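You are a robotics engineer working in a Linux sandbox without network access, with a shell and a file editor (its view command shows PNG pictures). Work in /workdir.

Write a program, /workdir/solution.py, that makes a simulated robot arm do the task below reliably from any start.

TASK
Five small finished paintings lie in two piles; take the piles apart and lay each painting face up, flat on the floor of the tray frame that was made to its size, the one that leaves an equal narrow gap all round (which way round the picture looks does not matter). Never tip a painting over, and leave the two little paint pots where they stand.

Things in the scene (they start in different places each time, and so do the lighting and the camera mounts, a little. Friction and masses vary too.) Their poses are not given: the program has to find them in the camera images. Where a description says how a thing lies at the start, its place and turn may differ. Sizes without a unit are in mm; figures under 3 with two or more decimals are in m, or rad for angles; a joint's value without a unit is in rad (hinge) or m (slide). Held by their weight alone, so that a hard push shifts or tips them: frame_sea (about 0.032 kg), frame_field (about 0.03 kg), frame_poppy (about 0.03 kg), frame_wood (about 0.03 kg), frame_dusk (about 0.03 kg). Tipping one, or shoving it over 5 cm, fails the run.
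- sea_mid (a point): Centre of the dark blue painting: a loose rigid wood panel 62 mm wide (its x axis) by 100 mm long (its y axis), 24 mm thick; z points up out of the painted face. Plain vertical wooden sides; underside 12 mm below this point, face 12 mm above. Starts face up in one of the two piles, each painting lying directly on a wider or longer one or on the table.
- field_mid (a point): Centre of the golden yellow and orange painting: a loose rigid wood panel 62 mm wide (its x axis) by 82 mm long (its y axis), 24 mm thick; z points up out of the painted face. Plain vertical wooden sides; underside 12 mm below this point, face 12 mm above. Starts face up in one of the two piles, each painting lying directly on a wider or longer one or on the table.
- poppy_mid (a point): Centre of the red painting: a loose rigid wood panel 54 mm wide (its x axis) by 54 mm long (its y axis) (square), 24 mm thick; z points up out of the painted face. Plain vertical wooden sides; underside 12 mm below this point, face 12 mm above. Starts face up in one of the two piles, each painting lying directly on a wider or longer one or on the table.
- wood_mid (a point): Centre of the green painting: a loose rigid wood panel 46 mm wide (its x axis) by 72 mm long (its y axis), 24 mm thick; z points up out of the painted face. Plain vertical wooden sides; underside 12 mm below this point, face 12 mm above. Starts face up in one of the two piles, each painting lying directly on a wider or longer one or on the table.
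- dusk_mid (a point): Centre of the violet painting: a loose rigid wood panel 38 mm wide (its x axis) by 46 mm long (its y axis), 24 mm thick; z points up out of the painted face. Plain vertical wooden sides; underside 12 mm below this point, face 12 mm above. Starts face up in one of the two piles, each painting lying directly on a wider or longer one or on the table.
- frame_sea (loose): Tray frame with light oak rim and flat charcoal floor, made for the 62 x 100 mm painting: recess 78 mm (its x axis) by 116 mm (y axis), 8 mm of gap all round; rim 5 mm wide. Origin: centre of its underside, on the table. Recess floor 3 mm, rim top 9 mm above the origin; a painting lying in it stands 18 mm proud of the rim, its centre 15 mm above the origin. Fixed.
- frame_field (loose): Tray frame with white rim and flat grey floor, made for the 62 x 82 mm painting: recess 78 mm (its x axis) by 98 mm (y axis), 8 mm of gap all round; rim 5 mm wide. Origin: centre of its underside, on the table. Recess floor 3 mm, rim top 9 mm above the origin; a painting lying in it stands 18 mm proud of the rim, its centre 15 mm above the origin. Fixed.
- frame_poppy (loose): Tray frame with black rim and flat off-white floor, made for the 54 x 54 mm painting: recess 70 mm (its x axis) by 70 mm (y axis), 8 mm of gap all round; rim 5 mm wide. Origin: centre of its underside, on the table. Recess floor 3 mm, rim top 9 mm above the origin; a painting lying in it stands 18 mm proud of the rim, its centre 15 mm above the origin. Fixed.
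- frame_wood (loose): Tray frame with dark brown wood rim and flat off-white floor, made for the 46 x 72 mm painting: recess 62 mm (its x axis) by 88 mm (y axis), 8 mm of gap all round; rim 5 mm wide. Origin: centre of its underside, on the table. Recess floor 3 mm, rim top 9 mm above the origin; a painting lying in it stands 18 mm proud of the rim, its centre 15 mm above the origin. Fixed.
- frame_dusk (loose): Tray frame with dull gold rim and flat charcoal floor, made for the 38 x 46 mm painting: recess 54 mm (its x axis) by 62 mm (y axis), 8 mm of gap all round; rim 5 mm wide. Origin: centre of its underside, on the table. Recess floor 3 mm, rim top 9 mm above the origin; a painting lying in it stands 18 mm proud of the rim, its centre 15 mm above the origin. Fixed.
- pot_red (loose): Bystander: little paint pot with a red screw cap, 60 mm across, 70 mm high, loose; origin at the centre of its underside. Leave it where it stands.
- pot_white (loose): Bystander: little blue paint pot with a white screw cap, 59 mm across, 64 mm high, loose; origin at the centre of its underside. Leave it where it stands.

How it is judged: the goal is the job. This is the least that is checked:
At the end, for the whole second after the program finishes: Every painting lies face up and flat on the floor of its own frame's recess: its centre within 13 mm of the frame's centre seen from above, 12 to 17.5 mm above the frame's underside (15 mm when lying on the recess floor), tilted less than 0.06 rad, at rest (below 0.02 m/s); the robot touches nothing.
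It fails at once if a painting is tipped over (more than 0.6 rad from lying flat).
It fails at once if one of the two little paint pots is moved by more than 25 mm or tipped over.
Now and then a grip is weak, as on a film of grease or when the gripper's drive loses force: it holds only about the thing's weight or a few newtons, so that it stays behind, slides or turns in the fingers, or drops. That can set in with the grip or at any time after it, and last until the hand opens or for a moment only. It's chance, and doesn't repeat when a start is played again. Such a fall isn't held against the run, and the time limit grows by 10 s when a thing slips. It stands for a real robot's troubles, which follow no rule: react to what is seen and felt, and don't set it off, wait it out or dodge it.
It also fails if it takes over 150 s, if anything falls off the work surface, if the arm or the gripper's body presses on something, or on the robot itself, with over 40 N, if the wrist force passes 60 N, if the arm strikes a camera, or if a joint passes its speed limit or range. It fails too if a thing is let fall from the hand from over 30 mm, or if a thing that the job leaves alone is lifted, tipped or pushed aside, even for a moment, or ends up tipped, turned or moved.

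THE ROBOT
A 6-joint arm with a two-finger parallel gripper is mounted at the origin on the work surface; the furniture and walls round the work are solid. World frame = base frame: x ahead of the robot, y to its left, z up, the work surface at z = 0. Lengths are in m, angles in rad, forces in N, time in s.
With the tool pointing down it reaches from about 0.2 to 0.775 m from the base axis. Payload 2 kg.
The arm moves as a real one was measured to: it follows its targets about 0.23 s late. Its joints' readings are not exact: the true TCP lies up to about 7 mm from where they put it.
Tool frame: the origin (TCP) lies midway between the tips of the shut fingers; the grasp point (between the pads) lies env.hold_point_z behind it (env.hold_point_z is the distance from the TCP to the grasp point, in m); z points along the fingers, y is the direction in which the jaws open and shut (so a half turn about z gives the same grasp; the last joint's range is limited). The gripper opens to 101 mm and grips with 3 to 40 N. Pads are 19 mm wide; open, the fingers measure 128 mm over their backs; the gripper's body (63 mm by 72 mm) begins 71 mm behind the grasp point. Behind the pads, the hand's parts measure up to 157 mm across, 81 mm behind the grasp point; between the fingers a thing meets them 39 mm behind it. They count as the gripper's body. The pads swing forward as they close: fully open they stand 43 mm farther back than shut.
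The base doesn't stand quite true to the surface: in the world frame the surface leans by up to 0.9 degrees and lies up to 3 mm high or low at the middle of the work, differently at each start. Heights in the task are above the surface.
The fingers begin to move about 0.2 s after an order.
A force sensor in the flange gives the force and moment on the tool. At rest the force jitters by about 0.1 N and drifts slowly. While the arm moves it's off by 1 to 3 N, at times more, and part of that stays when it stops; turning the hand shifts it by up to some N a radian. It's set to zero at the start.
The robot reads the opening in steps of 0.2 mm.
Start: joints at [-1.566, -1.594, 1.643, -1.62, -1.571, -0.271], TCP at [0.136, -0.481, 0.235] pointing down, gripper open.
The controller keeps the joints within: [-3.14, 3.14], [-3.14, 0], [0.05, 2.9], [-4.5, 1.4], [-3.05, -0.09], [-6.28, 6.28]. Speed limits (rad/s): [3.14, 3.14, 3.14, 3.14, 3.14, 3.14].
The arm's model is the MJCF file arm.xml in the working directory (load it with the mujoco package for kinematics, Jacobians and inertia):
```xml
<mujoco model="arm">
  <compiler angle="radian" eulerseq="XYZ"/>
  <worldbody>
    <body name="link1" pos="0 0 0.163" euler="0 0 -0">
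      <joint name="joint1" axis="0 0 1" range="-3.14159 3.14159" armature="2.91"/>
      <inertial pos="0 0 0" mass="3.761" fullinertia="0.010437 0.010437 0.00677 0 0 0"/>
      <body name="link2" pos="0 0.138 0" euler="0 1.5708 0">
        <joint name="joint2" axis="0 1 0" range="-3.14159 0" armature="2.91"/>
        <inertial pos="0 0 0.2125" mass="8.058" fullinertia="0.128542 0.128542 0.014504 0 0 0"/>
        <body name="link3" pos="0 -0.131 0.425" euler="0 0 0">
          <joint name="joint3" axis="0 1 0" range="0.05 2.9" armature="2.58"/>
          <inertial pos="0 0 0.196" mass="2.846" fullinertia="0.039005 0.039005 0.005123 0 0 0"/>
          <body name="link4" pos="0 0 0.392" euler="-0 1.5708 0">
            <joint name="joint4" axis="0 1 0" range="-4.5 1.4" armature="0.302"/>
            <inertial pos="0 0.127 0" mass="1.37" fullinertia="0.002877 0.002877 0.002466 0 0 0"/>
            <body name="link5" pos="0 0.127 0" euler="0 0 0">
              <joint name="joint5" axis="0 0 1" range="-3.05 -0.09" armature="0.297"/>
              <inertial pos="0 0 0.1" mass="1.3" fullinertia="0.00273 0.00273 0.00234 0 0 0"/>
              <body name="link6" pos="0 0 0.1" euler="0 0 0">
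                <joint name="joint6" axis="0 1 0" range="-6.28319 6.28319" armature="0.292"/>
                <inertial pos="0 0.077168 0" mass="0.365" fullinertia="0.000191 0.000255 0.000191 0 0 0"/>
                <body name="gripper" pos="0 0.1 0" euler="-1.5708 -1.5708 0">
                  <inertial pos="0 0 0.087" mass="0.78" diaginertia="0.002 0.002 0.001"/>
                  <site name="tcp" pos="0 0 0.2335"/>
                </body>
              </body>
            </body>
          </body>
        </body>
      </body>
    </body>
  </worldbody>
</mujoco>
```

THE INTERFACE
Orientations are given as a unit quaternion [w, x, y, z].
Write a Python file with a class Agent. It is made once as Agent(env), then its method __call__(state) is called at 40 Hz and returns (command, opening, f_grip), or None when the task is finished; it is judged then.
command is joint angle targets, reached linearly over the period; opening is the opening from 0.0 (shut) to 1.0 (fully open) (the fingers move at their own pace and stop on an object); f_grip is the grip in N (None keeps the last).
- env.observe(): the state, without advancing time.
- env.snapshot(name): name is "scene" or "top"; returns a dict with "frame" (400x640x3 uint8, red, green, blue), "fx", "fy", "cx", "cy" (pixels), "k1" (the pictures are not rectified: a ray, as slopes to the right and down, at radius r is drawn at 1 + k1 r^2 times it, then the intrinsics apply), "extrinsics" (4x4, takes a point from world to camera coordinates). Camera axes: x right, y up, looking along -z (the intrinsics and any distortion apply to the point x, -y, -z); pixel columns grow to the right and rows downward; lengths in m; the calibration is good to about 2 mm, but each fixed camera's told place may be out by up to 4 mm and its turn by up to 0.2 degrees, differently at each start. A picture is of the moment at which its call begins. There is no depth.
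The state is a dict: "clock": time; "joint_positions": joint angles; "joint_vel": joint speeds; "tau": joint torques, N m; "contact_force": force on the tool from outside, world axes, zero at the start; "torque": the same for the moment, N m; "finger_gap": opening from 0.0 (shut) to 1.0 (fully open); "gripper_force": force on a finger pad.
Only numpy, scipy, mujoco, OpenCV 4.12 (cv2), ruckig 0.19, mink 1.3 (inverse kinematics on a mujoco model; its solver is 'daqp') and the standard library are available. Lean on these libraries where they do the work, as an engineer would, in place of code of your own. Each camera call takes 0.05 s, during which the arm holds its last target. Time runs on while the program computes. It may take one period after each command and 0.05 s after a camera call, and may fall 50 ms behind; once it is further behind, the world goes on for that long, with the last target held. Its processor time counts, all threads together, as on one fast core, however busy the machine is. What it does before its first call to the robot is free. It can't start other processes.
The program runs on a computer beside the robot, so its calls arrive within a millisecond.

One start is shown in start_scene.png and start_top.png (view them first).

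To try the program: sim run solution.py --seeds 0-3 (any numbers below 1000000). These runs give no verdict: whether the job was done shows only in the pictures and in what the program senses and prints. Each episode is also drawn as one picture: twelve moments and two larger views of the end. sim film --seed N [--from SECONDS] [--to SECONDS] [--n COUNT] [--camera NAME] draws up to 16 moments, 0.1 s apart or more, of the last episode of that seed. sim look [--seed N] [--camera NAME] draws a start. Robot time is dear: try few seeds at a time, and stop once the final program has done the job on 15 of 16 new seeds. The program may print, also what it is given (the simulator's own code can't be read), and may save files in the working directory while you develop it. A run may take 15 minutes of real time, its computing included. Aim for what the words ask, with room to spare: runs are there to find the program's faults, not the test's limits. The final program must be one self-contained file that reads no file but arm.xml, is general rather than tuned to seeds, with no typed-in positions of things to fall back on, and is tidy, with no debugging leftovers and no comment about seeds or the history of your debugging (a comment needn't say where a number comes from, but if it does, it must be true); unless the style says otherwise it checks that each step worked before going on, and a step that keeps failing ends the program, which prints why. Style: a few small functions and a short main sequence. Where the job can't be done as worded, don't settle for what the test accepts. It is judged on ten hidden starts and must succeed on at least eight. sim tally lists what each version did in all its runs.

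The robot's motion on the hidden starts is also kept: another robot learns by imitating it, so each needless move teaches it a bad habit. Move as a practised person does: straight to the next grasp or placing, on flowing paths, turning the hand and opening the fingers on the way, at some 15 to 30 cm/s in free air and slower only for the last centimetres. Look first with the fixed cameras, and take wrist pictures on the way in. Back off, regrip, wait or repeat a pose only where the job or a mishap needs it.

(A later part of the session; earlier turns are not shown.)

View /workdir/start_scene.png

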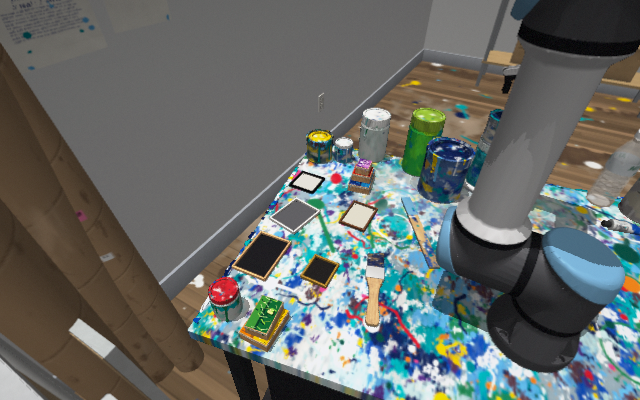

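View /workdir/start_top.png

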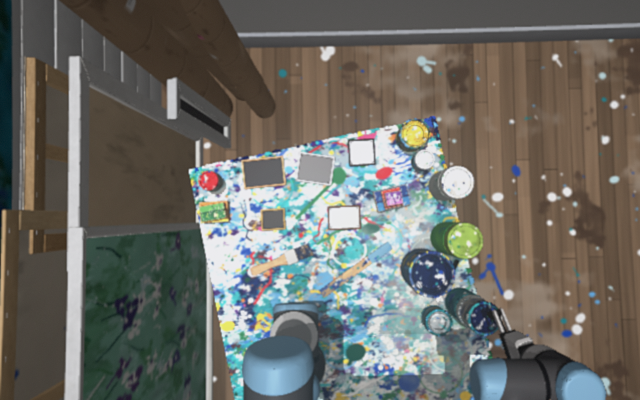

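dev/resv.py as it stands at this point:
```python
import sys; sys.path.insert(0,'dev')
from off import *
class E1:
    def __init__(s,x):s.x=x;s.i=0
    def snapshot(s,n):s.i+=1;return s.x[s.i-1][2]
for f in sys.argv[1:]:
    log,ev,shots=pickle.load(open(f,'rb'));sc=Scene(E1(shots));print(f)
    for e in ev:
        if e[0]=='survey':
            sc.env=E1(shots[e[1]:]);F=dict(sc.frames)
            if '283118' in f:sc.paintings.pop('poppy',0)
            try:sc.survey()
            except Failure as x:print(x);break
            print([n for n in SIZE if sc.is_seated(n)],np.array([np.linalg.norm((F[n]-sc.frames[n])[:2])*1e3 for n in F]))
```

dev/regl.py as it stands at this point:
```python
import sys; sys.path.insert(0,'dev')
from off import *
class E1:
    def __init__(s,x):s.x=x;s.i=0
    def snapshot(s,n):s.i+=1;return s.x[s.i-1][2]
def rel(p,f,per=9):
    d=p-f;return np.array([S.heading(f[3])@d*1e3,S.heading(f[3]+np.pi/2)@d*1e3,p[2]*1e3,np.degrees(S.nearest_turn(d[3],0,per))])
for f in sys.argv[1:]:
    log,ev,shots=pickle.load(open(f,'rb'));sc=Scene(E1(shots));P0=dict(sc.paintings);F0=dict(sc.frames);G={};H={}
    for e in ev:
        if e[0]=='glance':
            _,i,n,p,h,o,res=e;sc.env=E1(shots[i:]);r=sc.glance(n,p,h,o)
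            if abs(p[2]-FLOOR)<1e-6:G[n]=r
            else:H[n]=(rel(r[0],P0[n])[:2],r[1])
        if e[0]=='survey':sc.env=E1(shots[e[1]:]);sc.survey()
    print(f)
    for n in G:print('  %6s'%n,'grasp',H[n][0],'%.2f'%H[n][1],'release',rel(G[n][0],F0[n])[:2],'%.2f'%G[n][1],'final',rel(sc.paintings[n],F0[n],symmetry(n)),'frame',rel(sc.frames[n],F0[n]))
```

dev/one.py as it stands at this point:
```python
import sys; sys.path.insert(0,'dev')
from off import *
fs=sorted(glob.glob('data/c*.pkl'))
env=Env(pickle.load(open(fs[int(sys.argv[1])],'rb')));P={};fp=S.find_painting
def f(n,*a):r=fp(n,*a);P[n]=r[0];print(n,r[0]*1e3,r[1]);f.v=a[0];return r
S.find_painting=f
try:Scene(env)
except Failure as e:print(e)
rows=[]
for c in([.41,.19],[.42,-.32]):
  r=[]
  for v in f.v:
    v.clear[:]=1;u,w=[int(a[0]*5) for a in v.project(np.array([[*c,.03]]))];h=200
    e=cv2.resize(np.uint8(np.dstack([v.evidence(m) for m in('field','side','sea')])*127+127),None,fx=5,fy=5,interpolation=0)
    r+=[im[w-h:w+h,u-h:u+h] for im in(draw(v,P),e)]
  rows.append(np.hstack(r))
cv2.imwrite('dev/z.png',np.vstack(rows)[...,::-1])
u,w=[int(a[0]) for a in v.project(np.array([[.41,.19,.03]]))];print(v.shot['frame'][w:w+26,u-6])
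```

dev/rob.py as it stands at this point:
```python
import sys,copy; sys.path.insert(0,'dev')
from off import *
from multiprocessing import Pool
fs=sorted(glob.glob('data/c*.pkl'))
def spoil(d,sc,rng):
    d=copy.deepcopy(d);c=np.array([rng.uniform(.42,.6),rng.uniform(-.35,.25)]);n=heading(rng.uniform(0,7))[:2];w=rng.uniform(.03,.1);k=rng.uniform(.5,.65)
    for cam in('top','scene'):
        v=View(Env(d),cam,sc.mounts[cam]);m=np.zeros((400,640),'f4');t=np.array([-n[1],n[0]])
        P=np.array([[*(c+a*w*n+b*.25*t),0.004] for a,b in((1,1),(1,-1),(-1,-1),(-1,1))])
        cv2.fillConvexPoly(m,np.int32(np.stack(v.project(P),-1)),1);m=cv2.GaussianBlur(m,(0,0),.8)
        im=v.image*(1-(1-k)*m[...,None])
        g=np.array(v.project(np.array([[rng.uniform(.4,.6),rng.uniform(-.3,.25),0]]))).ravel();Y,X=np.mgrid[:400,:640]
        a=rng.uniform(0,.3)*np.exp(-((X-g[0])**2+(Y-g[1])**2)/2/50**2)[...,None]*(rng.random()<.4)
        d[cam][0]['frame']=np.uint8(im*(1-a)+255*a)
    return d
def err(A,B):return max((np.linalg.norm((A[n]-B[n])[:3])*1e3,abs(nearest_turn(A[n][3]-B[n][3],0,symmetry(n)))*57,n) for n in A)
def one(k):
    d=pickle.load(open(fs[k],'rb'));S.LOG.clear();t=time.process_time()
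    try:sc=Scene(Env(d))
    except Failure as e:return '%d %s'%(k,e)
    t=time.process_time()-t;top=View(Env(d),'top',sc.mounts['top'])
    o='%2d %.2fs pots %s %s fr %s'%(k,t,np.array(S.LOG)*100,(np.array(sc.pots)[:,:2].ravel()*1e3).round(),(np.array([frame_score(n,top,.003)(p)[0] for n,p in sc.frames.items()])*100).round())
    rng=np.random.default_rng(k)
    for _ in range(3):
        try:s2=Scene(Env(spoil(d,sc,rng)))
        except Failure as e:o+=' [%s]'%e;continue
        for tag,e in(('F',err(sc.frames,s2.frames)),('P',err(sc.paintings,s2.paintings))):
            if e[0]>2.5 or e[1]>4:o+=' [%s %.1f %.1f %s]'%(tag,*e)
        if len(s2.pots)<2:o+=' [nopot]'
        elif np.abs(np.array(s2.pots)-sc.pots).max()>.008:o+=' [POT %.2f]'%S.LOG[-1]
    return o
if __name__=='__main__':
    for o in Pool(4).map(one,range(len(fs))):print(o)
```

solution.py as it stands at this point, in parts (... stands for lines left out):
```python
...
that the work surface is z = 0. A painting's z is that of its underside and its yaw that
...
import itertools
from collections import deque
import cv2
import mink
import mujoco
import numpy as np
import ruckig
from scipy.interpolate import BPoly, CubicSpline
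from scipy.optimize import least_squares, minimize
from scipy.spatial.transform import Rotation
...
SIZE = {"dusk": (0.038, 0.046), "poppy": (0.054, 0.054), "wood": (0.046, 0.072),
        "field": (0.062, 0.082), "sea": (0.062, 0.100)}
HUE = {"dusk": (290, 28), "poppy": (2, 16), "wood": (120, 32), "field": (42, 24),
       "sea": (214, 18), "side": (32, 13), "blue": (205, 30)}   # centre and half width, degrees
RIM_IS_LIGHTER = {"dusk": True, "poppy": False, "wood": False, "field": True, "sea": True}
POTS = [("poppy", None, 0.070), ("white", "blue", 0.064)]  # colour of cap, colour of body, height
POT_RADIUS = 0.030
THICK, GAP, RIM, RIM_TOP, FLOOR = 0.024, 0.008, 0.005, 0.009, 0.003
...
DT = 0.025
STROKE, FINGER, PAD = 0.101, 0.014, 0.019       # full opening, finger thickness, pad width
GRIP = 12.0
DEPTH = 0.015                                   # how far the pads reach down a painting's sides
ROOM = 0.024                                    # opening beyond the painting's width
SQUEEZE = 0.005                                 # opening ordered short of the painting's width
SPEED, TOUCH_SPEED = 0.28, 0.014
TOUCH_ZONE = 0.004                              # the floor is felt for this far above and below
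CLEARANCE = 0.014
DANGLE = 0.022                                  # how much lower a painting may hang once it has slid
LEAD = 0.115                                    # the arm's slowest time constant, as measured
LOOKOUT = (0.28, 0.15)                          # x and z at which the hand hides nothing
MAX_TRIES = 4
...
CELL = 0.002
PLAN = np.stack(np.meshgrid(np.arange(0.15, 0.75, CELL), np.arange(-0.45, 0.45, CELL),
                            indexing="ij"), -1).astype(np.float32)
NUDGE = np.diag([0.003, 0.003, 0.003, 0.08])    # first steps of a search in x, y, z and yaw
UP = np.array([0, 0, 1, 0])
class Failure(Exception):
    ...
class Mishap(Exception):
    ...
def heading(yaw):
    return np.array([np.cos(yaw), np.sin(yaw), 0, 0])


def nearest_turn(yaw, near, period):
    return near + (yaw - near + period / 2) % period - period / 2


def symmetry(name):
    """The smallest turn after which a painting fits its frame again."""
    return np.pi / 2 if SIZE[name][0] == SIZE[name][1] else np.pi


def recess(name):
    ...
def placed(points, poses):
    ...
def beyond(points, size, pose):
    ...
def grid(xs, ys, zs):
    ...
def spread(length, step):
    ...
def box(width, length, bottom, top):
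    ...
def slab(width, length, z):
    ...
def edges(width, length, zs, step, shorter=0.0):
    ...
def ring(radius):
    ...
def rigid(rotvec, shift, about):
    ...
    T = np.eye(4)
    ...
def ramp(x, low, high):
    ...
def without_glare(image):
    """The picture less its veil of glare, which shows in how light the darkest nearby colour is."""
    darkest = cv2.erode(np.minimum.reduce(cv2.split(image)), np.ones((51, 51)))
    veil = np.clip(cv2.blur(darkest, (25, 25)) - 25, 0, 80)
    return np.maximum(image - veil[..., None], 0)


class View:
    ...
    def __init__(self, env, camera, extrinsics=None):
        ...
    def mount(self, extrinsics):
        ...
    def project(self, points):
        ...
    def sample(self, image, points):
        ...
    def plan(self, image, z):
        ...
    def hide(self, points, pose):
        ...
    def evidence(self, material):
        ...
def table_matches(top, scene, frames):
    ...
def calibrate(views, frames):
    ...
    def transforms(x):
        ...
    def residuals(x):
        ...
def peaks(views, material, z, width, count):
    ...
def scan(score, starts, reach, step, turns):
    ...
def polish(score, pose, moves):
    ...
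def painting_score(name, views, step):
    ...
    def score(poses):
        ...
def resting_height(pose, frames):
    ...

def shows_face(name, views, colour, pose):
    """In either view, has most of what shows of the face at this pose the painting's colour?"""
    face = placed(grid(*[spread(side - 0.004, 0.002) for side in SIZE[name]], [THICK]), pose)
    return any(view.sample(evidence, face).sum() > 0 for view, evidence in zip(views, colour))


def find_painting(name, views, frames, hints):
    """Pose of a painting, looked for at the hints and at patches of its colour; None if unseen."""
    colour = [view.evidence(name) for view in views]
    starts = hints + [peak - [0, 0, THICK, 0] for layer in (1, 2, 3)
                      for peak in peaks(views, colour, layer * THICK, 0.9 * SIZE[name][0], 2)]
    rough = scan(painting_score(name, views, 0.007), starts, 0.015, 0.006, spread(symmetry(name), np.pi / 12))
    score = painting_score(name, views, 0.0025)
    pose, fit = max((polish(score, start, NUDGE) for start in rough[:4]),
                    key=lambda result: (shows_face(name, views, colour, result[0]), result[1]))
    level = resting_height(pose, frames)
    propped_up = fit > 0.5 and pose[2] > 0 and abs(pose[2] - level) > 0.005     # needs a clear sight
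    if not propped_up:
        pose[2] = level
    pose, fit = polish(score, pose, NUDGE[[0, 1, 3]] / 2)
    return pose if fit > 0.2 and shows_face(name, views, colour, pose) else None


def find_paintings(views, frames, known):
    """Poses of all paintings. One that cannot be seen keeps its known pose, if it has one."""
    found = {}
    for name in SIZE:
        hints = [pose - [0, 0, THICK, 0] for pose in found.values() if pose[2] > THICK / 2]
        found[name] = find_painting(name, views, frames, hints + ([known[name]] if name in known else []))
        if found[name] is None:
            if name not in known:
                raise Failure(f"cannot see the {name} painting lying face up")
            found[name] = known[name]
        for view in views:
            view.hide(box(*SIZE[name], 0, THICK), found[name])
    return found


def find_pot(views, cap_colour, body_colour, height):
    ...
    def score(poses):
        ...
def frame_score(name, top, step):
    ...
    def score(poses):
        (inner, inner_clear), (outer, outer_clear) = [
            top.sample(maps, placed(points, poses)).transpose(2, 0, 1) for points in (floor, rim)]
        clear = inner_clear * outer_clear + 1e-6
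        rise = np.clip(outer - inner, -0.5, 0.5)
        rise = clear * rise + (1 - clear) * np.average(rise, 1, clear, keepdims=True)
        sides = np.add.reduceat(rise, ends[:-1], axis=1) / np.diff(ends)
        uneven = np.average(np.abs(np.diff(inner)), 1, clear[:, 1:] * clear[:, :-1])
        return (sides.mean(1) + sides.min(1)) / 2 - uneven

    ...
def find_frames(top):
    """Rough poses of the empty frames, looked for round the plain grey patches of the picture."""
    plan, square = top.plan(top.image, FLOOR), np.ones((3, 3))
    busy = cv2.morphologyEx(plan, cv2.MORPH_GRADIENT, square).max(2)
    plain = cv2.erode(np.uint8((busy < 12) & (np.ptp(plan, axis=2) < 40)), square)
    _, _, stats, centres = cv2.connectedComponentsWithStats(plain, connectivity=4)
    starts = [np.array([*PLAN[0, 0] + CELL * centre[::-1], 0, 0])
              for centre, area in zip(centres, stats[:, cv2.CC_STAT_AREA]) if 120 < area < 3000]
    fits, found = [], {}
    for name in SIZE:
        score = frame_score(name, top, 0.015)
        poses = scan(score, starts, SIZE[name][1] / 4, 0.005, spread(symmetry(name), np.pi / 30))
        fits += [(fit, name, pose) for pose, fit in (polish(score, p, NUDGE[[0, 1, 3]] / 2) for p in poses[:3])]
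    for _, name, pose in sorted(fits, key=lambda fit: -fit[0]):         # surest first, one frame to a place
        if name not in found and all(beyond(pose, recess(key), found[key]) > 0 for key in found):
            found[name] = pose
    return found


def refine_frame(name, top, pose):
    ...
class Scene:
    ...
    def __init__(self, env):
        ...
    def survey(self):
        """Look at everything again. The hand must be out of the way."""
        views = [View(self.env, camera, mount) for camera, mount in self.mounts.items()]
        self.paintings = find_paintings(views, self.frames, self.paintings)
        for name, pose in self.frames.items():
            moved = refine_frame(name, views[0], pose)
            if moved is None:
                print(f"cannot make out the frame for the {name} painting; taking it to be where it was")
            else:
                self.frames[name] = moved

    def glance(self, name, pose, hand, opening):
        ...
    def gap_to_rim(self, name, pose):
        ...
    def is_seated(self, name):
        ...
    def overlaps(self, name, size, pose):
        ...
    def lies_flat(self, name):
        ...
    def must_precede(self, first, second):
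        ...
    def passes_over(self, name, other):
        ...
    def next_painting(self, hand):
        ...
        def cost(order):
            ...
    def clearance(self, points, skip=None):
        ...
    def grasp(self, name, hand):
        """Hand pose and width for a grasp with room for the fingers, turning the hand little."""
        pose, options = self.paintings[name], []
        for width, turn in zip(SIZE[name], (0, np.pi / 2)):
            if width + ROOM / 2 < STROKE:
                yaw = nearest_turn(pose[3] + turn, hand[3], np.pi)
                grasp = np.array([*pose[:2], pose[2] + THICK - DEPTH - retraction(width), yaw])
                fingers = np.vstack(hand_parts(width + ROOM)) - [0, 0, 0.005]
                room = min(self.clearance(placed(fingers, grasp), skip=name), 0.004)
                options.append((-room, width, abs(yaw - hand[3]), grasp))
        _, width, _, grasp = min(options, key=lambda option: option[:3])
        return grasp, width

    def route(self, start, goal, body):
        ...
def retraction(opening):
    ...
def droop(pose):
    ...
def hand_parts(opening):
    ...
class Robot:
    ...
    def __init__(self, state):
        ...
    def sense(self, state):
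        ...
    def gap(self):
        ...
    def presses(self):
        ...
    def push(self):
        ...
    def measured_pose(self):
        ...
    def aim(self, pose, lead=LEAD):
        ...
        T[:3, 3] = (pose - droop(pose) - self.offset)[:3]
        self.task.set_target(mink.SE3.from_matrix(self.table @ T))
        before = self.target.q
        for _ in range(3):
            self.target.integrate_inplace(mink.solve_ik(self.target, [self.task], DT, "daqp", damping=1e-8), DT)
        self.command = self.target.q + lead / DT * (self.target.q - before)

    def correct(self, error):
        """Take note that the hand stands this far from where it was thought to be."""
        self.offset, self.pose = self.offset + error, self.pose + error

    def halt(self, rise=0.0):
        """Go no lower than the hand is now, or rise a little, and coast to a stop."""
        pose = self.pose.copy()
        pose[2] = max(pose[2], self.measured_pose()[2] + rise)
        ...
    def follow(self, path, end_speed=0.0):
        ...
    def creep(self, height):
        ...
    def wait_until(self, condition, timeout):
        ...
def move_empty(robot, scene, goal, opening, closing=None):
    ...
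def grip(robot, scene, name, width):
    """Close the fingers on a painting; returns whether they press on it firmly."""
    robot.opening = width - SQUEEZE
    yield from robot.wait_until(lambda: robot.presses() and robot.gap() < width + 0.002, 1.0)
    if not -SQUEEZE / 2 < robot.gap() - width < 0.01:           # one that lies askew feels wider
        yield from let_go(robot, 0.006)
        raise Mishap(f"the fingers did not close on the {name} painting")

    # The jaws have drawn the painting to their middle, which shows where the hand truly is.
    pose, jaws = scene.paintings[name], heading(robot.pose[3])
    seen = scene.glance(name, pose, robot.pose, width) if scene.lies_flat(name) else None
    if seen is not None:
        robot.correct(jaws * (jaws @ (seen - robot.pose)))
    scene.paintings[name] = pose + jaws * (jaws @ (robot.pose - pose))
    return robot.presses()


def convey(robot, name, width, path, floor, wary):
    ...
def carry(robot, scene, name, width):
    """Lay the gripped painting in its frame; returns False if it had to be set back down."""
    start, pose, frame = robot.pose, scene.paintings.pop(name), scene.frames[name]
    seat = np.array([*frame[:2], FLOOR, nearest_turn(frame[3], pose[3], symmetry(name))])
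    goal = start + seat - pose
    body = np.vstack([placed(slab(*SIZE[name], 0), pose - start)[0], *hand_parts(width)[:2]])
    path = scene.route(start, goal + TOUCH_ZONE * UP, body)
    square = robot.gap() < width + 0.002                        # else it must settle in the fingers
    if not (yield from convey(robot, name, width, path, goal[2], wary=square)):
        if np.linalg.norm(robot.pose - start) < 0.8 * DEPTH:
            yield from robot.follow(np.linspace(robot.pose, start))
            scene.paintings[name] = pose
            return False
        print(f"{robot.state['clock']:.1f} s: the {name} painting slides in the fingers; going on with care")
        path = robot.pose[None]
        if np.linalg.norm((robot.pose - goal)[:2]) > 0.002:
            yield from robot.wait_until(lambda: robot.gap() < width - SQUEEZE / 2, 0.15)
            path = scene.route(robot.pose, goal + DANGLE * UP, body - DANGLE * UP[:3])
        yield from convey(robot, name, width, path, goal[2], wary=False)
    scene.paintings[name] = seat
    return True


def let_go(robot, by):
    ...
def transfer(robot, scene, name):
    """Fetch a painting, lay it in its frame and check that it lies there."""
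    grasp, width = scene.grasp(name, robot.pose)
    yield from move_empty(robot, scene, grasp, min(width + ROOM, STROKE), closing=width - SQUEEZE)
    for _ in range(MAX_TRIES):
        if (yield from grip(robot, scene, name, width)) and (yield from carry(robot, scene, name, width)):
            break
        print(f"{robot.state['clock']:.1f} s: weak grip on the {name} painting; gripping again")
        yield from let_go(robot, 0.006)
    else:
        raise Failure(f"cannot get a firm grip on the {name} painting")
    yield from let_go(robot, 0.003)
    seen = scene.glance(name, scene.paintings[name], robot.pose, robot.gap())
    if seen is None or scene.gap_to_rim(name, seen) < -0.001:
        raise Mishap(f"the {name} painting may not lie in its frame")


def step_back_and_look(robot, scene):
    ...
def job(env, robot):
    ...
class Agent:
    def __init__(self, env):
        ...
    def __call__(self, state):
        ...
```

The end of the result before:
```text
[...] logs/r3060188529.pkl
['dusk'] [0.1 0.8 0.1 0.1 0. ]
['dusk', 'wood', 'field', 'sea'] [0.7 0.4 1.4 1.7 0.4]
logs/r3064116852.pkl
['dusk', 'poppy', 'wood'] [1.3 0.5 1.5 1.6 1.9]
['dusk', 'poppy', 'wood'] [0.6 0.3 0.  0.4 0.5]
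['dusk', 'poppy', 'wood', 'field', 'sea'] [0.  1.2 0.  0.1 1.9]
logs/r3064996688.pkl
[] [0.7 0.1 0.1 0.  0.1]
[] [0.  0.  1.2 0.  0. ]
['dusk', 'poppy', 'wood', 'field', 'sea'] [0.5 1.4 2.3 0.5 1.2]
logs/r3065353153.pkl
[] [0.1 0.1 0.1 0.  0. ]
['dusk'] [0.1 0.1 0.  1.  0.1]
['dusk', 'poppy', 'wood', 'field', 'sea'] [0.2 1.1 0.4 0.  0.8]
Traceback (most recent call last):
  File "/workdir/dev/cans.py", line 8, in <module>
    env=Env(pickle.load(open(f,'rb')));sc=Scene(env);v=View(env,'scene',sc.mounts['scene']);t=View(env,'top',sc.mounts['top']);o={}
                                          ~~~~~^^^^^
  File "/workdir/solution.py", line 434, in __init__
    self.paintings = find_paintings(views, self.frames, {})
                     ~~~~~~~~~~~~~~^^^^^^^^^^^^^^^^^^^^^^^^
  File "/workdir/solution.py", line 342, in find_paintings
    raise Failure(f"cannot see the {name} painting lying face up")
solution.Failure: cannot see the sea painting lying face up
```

```bash
cd /workdir; sed -i 's/P\[n\]=r\[0\];print(n,r\[0\]\*1e3,r\[1\])/P[n]=r;print(n,r*1e3,painting_score(n,a[0],.0025)(r))/' dev/one.py; python dev/one.py 23 | head -5; cat > dev/fr.py <<'E'
import sys; sys.path.insert(0,'dev')
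from rob import *
rows=[]
for k in(26,27):
    d=pickle.load(open(fs[k],'rb'));sc=Scene(Env(d));rng=np.random.default_rng(k)
    for i in range(3):
        d2=spoil(d,sc,rng);top=View(Env(d2),'top');F=find_frames(top)
        print(k,i,{n:round(float(frame_score(n,top,.003)(p)[0]),2) for n,p in F.items()},[round(float(frame_score(n,top,.003)(p)[0]),2) for n,p in sc.frames.items()])
        plan=top.plan(top.image,FLOOR);sq=np.ones((3,3));busy=cv2.morphologyEx(plan,cv2.MORPH_GRADIENT,sq).max(2)
        plain=cv2.erode(np.uint8((busy<12)&(np.ptp(plan,axis=2)<40)),sq);im=np.uint8(np.clip(plan,0,255));im[plain>0]=(255,0,0)
        rows.append(np.vstack([cv2.resize(draw(top,{},F)[550:1250,900:2300],(640,320)),cv2.resize(im[::-1,::-1][:225],(640,320))]))
cv2.imwrite('dev/r.png',np.vstack([np.hstack(rows[:3]),np.hstack(rows[3:])])[...,::-1])
E
python dev/fr.py
```

View /workdir/dev/z.png

View /workdir/dev/r.png

```text
dusk [  418.7  -311.2    48.  -2028. ] [0.7]
poppy [ 419.6 -306.9   24.  -434.4] [0.4]
wood [ 417.7  193.6   24.  -184. ] [0.7]
field [ 416.5  194.8    0.  -286. ] [0.2]
sea [ 421.  -313.2    0.  1078.3] [0.5]
26 0 {'sea': 0.47, 'wood': 0.47, 'dusk': 0.47, 'poppy': 0.46, 'field': 0.24} [0.47, 0.46, 0.44, 0.42, 0.22]
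26 1 {'sea': 0.47, 'dusk': 0.47, 'wood': 0.4, 'field': 0.26, 'poppy': -0.05} [0.47, 0.44, 0.44, 0.37, 0.24]
26 2 {'sea': 0.47, 'poppy': 0.46, 'dusk': 0.44, 'wood': 0.44, 'field': 0.26} [0.47, 0.42, 0.43, 0.4, 0.24]
27 0 {'poppy': 0.47, 'wood': 0.41, 'sea': 0.47, 'dusk': 0.43, 'field': 0.19} [-0.07, -0.18, 0.0, 0.06, -0.06]
27 1 {'poppy': 0.48, 'sea': 0.47, 'dusk': 0.46, 'wood': 0.38, 'field': 0.19} [-0.08, -0.17, -0.02, 0.06, -0.06]
27 2 {'poppy': 0.48, 'sea': 0.47, 'dusk': 0.46, 'wood': 0.37, 'field': 0.04} [-0.08, -0.2, -0.03, 0.04, -0.09]
```

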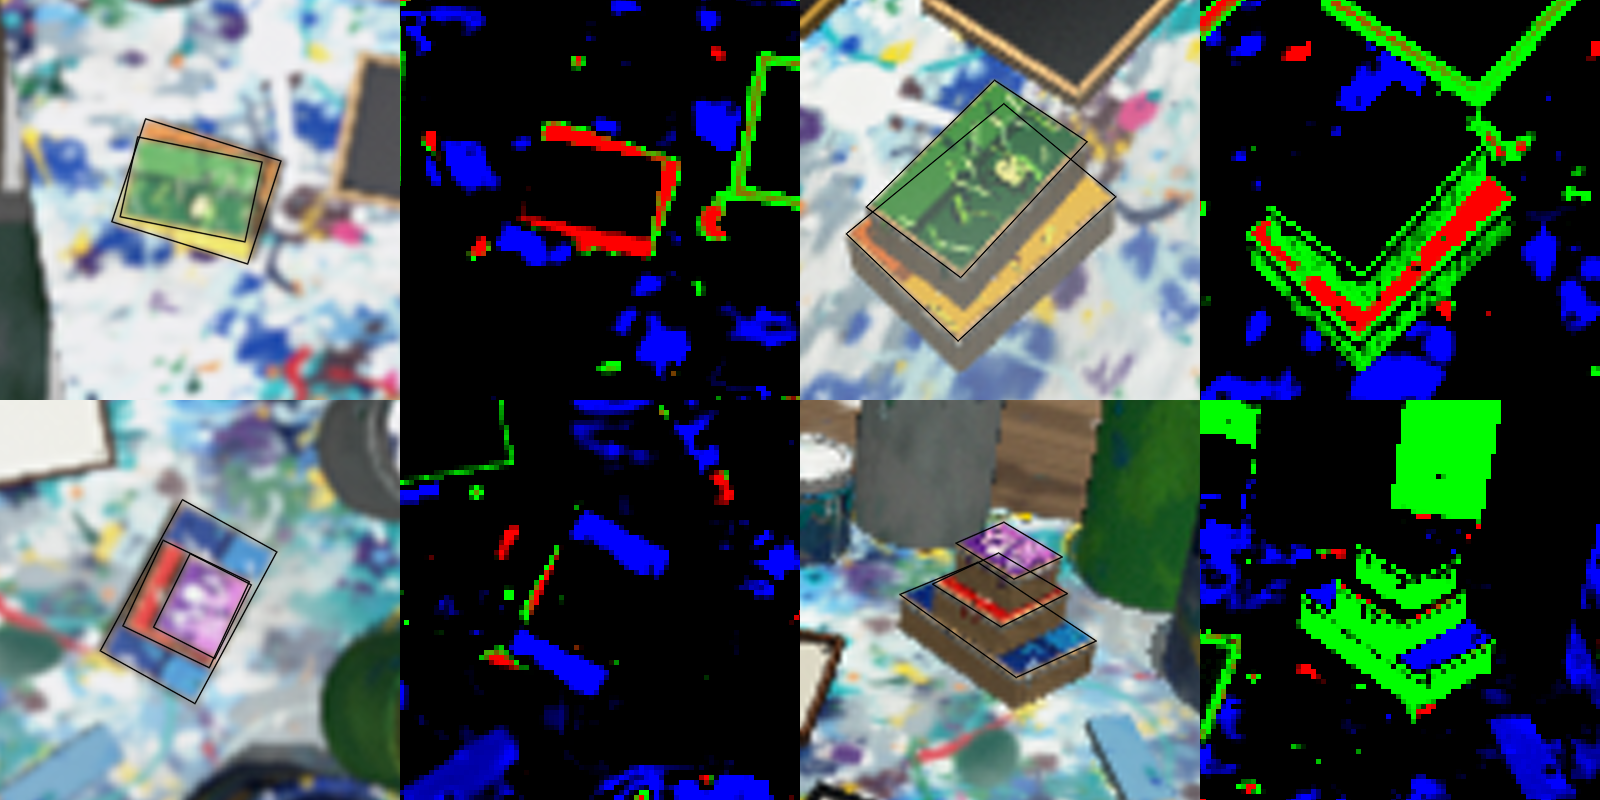

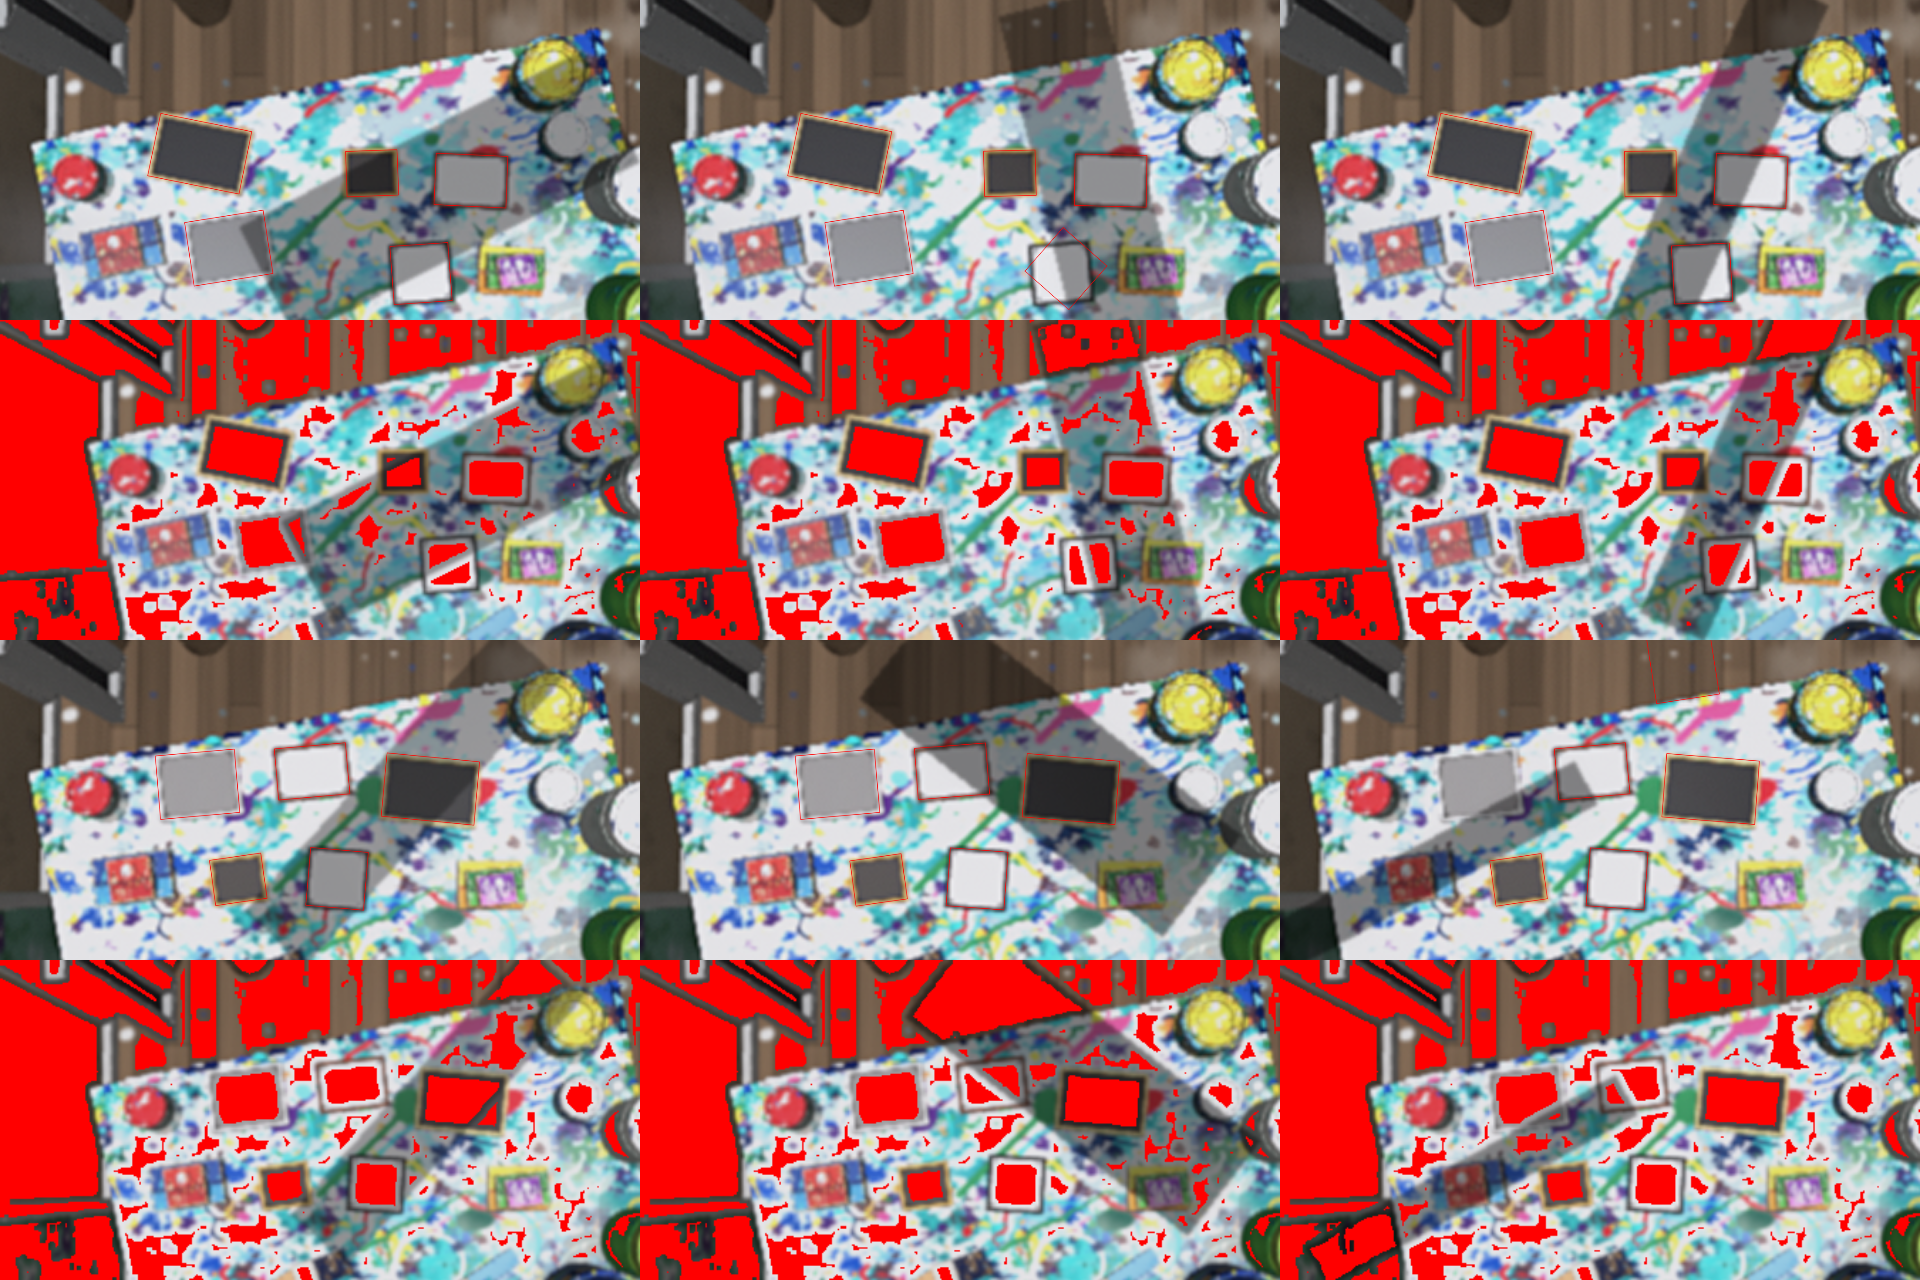

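```bash
cd /workdir; python - <<'E'
s=open('solution.py').read()
def R(a,b):
    global s
    assert s.count(a)==1,a
    s=s.replace(a,b)
R("np.ones((51, 51)))","np.ones((35, 35)))");R("(25, 25)) - 25, 0, 80)","(21, 21)) - 20, 0, 80)")
R('''"""In either view, has most of what shows of the face at this pose the painting's colour?"""''','''"""Does clearly more of the face at this pose show the painting's colour than not?"""''')
R("return any(view.sample(evidence, face).sum() > 0 for view, evidence in zip(views, colour))","LOG2.append(np.mean([view.sample(evidence, face) for view, evidence in zip(views, colour)]))\n    return np.mean([view.sample(evidence, face) for view, evidence in zip(views, colour)]) > 0.02")
R("pose if fit > 0.2 and","pose if fit > 0.1 and")
R("SIZE[name][1] / 4, 0.005","recess(name)[1] / 4, 0.005")
s+="LOG2=[]\n"
open('solution.py','w').write(s)
E
cat > dev/conv.py <<'E'
import sys; sys.path.insert(0,'dev')
from rob import *
def one(k):
    d=pickle.load(open(fs[k],'rb'));S.LOG2.clear();sc=Scene(Env(d));top=View(Env(d),'top',sc.mounts['top']);o='%d '%k+str(np.array(S.LOG2[4::5])*100)
    for n,p in sc.frames.items():
        f=frame_score(n,top,.003);q=scan(f,[p],.006,.0005,spread(.2,.01))[0];e=(q-p)
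        if np.linalg.norm(e[:2])>.001 or abs(e[3])>.02:o+=' %s %s %.2f %.2f'%(n,e*[1e3,1e3,0,57],f(p)[0],f(q)[0])
    return o
for o in Pool(4).map(one,range(len(fs))):print(o)
E
python dev/conv.py;python dev/resv.py logs/old/r283118*.pkl
```

```text
0 [57.2 82.7 18.8 23.9 11.3] poppy [-1.5  0.5  0.  -1.4] 0.48 0.48
1 [74.5 14.8 84.3 22.4 21.9] field [0.  1.  0.  1.4] 0.48 0.48
2 [67.5 85.7 16.9 14.1 19.2] sea [ 2.5 -1.5  0.   0.3] 0.43 0.44 dusk [-0.5  0.   0.  -1.4] 0.46 0.46
3 [79.5 14.5 81.2 11.3 19.1]
4 [68.6 81.8 20.7 13.4 21.8]
5 [64.3 12.6 86.9 22.3 20.5]
6 [76.  85.6 19.4 13.9 25.9]
7 [71.9 15.  85.2 13.2 20. ] dusk [1.  0.5 0.  1.4] 0.47 0.47 sea [ 0.5 -1.5  0.  -2. ] 0.48 0.48
8 [69.  82.7 16.4 13.5 22.1] sea [ 0.   1.   0.  -0.9] 0.47 0.47
9 [60.  13.7 88.2 19.3 15.1]
10 [72.1 84.8 19.9 16.5 18.8] poppy [-1.   0.   0.  -0.3] 0.49 0.49
11 [75.4 87.1 14.9 16.1 11.4] poppy [-1.   1.5  0.  -0.3] 0.47 0.47 sea [0.  1.5 0.  2. ] 0.47 0.47
12 [79.2 89.  12.4 11.4 19.1]
13 [72.8 11.7 86.3 15.6 20.4]
14 [73.4 14.5 81.9 13.3 27.8]
15 [74.2 83.1 14.7  8.7 20.7] dusk [-1.  -0.5  0.  -2. ] 0.47 0.47 sea [-1.5  0.   0.  -0.9] 0.46 0.46
16 [77.4 13.9 80.2 12.  29.5]
17 [60.9 79.6 18.9 15.4 15.9]
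18 [76.3 15.6 88.1 20.9 14.3] sea [ 0.5 -1.5  0.   0.3] 0.45 0.45
19 [76.3 86.2 15.  21.5  7.9] sea [-1.5  2.   0.   0.3] 0.44 0.45 dusk [-0.5  0.   0.  -1.4] 0.47 0.47
20 [72.7 12.3 85.4 19.7 18. ]
21 [71.5 17.8 77.6 10.7 17.7]
22 [52.9 87.9 13.  12.6 15.3] dusk [0.5 1.  0.  2.6] 0.48 0.48 sea [ 0.5 -2.   0.  -1.4] 0.43 0.44
23 [78.5 15.5 85.2 13.2 19.6]
24 [75.5 16.5 84.6 17.1 10.8]
25 [69.9 83.9 25.6 20.7 19.4]
26 [75.8 82.9 16.7 13.7 22.9]
27 [75.5 84.  14.5 14.5 23.4]
28 [71.1 83.6 21.7 13.8 21.9]
29 [78.  10.4 81.  11.7 25.4]
30 [74.4 84.6 18.7 13.6 20.9] dusk [0.  0.5 0.  2. ] 0.47 0.47
31 [67.5 87.5 20.4 19.7 21.7]
32 [70.  83.1 17.2 15.2 18.2] dusk [1.  0.  0.  4.8] 0.46 0.46
33 [78.1 89.  17.1 10.  17.7]
34 [75.9 84.8 16.8 22.2 11.1]
35 [77.  87.7 10.  15.3 20.9] sea [-1.5  1.   0.  -0.3] 0.46 0.46 wood [1.5 0.  0.  0.3] 0.47 0.47
logs/old/r2831180437.pkl
['dusk'] [0.2 7.  1.7 0.  0.1]
['dusk'] [0.  0.  0.3 0.  0.1]
['dusk'] [0.  0.  0.2 0.  0. ]
['dusk'] [0.1 0.  1.2 0.  0. ]
```

```bash
cd /workdir; python - <<'E'
s=open('solution.py').read()
def R(a,b):
    global s
    assert s.count(a)==1,a
    s=s.replace(a,b)
R('''        rise = np.clip(outer - inner, -0.5, 0.5)
        rise = clear * rise + (1 - clear) * np.average(rise, 1, clear, keepdims=True)
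''','''        rise = clear * (outer - inner) + (1 - clear) * np.average(outer - inner, 1, clear, keepdims=True)
''')
R("def find_painting(name, views, frames, hints):","def find_painting(name, views, frames, hints, least_fit):")
R("pose if fit > 0.1 and","pose if fit > least_fit and")
R('''    found = {}
    for name in SIZE:
        hints = [pose - [0, 0, THICK, 0] for pose in found.values() if pose[2] > THICK / 2]
        found[name] = find_painting(name, views, frames, hints + ([known[name]] if name in known else []))
''','''    found, least_fit = {}, 0.3 if known else 0.1                # at the start all are sure to lie face up
    for name in SIZE:
        hints = [pose - THICK * UP for pose in found.values() if pose[2] > THICK / 2]
        hints += [known[name]] if name in known else []
        found[name] = find_painting(name, views, frames, hints, least_fit)
''')
R("peak - [0, 0, THICK, 0]","peak - THICK * UP")
R('''        self.paintings = find_paintings(views, self.frames, self.paintings)
''','''        for view, pot in itertools.product(views, self.pots):
            view.hide(ring(POT_RADIUS), pot)
        self.paintings = find_paintings(views, self.frames, self.paintings)
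''')
open('solution.py','w').write(s)
E
python dev/conv.py | cut -c1-3,30- | awk 'length>8';python dev/resv.py logs/old/r283118*.pkl logs/r*pkl; python dev/rob.py | cut -c1-8,58-; python dev/regl.py logs/old/r26*pkl 2>&1 | tail -3
```

```text
logs/old/r2831180437.pkl
cannot see the poppy painting lying face up
logs/r3060188529.pkl
['dusk'] [0.3 0.1 0.  2.4 0.1]
['dusk', 'poppy', 'wood', 'field', 'sea'] [0.7 0.9 0.2 2.2 1.1]
logs/r3064116852.pkl
['dusk', 'poppy', 'wood'] [0.1 0.9 0.5 0.3 1.1]
['dusk', 'poppy', 'wood'] [1.7 0.1 1.3 1.1 1. ]
['dusk', 'poppy', 'wood', 'field', 'sea'] [1.4 0.1 0.2 0.8 0.3]
logs/r3064996688.pkl
[] [1.1 0.2 0.  0.1 0.1]
[] [0.1 0.8 0.  0.1 0. ]
['dusk', 'poppy', 'wood', 'field', 'sea'] [2.  1.1 0.3 0.7 1.1]
logs/r3065353153.pkl
[] [0.  0.1 0.  0.  0. ]
['dusk'] [0.1 0.2 0.  0.4 0.1]
['dusk', 'poppy', 'wood', 'field', 'sea'] [0.7 0.7 0.6 0.1 0.7]
 0 1.37s55.] fr [89. 76. 68. 60. 58.]
 1 1.46s59.] fr [72. 67. 55. 56. 58.]
 2 1.40s41.] fr [96. 68. 72. 54. 50.]
 3 1.52s65.] fr [65. 57. 55. 53. 37.]
 4 1.54s65.] fr [74. 66. 63. 46. 33.]
 5 1.61s53.] fr [67. 66. 60. 50. 23.]
 6 1.48s67.] fr [58. 57. 48. 44. 22.]
 7 1.49s66.] fr [75. 67. 54. 58. 31.]
 8 1.55s62.] fr [66. 64. 58. 57. 29.]
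 9 1.64s72.] fr [65. 59. 55. 48. 24.]
10 1.53s47.] fr [65. 56. 56. 53. 47.]
11 1.42s40.] fr [100.  82.  84.  65.  57.]
12 1.42s63.] fr [66. 61. 54. 50. 48.]
13 1.48s71.] fr [74. 68. 63. 52. 32.]
14 1.66s33.] fr [60. 54. 47. 47. 29.]
15 1.43s57.] fr [82. 65. 66. 56. 35.]
16 1.35s72.] fr [80. 69. 65. 56. 41.]
17 1.54s61.] fr [64. 55. 59. 55. 24.]
18 1.45s73.] fr [82. 73. 73. 57. 41.]
19 1.54s32.] fr [94. 84. 73. 53. 49.]
20 1.43s57.] fr [72. 71. 70. 55. 44.]
21 1.36s54.] fr [94. 80. 76. 53. 53.]
22 1.32s58.] fr [95. 68. 67. 57. 48.] [POT 0.56]
23 1.47s69.] fr [64. 60. 61. 56. 36.]
24 1.34s62.] fr [85. 74. 74. 55. 52.]
25 1.54s74.] fr [59. 51. 48. 40. 29.]
26 1.56s61.] fr [73. 71. 63. 52. 26.]
27 1.53s49.] fr [71. 62. 53. 42. 20.] [F 304.4 5.9 field]
28 1.61s72.] fr [66. 61. 47. 46. 28.]
29 1.56s76.] fr [92. 69. 70. 58. 59.]
30 1.60s67.] fr [84. 73. 72. 54. 43.] [P 6.2 11.6 sea] [P 2.7 0.6 field]
31 1.53s63.] fr [69. 51. 52. 42. 24.]
32 1.57s53.] fr [63. 57. 52. 45. 27.]
33 1.63s63.] fr [75. 65. 59. 48. 47.]
34 1.39s69.] fr [60. 59. 49. 44. 39.]
35 1.30s39.] fr [94. 82. 85. 67. 58.]
    d=p-f;return np.array([S.heading(f[3])@d*1e3,S.heading(f[3]+np.pi/2)@d*1e3,p[2]*1e3,np.degrees(S.nearest_turn(d[3],0,per))])
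                                                                               ~^^^
IndexError: invalid index to scalar variable.
```

```bash
cd /workdir; cat > dev/t.py <<'E'
import sys; sys.path.insert(0,'dev')
from rob import *
d=pickle.load(open(fs[27],'rb'));sc=Scene(Env(d));top=View(Env(d),'top',sc.mounts['top']);p=sc.frames['field']
f=frame_score('field',top,.003);q=scan(f,[p],.02,.001,spread(.3,.02))[0];print(p*1e3,q*1e3,f(p)*100,f(q)*100)
u,w=[int(a[0]*5) for a in top.project(p[None,:3])]
cv2.imwrite('dev/z.png',cv2.resize(np.hstack([draw(top,{},{'field':x})[w-130:w+130,u-150:u+150] for x in(p,q)]),None,fx=2,fy=2)[...,::-1])
E
python dev/t.py
```

View /workdir/dev/z.png

```text
[559.  107.9   0.  114. ] [559.  107.9   0.  114. ] [19.8] [19.8]
```

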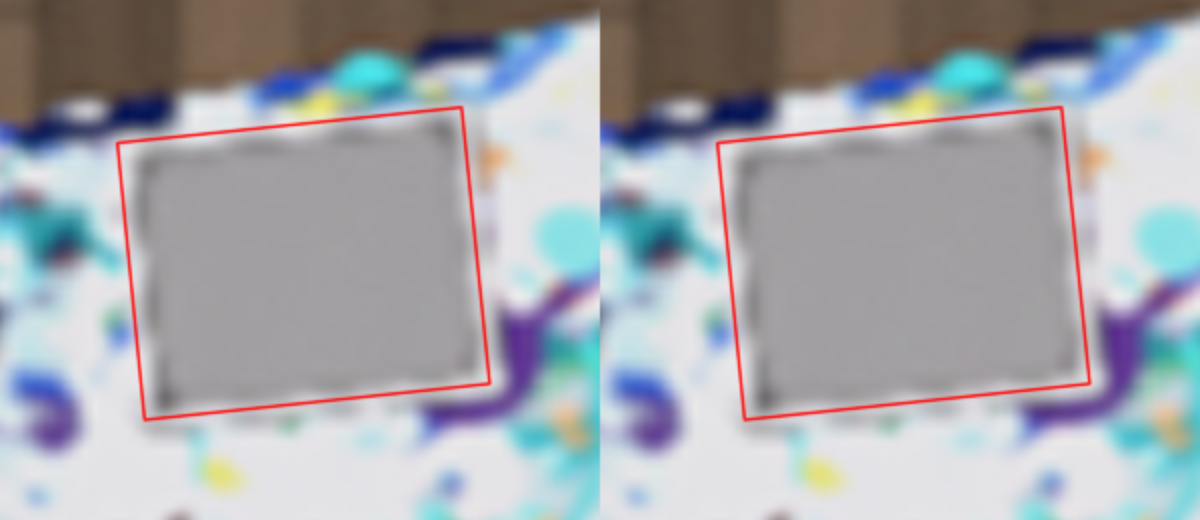

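```bash
cd /workdir; python - <<'E'
import re
s=open('solution.py').read()
def R(a,b):
    global s
    assert s.count(a)==1,a
    s=s.replace(a,b)
s=''.join(l for l in s.splitlines(True) if 'LOG' not in l)
R('''def symmetry(name):''','''def hand_turn(yaw, near, period):
    """The nearest equivalent yaw for the hand that keeps the last joint well inside its range."""
    yaw = nearest_turn(yaw, near, period)
    from_middle = yaw + np.pi / 2
    return yaw - period * np.sign(from_middle) if abs(from_middle) > 1.5 * np.pi else yaw


def symmetry(name):''')
R("yaw = nearest_turn(pose[3] + turn, hand[3], np.pi)","yaw = hand_turn(pose[3] + turn, hand[3], np.pi)")
R('''    seat = np.array([*frame[:2], FLOOR, nearest_turn(frame[3], pose[3], symmetry(name))])
''','''    turn = hand_turn(start[3] + frame[3] - pose[3], start[3], symmetry(name)) - start[3]
    seat = np.array([*frame[:2], FLOOR, pose[3] + turn])
''')
R('''    def correct(self, error):
        """Take note that the hand stands this far from where it was thought to be."""
''','''    def centre_on(self, seen):
        """The jaws draw a thing to their middle, so where it is seen shows where the hand truly is."""
        jaws = heading(self.pose[3])
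        error = jaws * (jaws @ (seen - self.pose))
''')
R('''
    # The jaws have drawn the painting to their middle, which shows where the hand truly is.
''','')
R("robot.correct(jaws * (jaws @ (seen - robot.pose)))","robot.centre_on(seen)")
R('''may not lie in its frame")
''','''may not lie in its frame")
    robot.centre_on(seen)
''')
open('solution.py','w').write(s)
E
sed -i 's/S.LOG.clear();//' dev/rob.py
for k in $(seq 102 121); do p=$(sim look --seed $k | cut -d' ' -f2); python - <<E
import cv2,pickle,glob,numpy as np
im=cv2.imread('$p')[...,::-1].astype(float);fs=sorted(glob.glob('data/c*.pkl'))
e=[np.abs(im-pickle.load(open(f,'rb'))['scene'][0]['frame']).mean() for f in fs];print($k,np.argmin(e),end='; ')
E
done
```

```text
102 12; 103 13; 104 16; 105 17; 106 19; 107 18; 108 20; 109 23; 110 21; 111 22; 112 24; 113 25; 114 27; 115 26; 116 28; 117 29; 118 30; 119 31; 120 32; 121 33;
```

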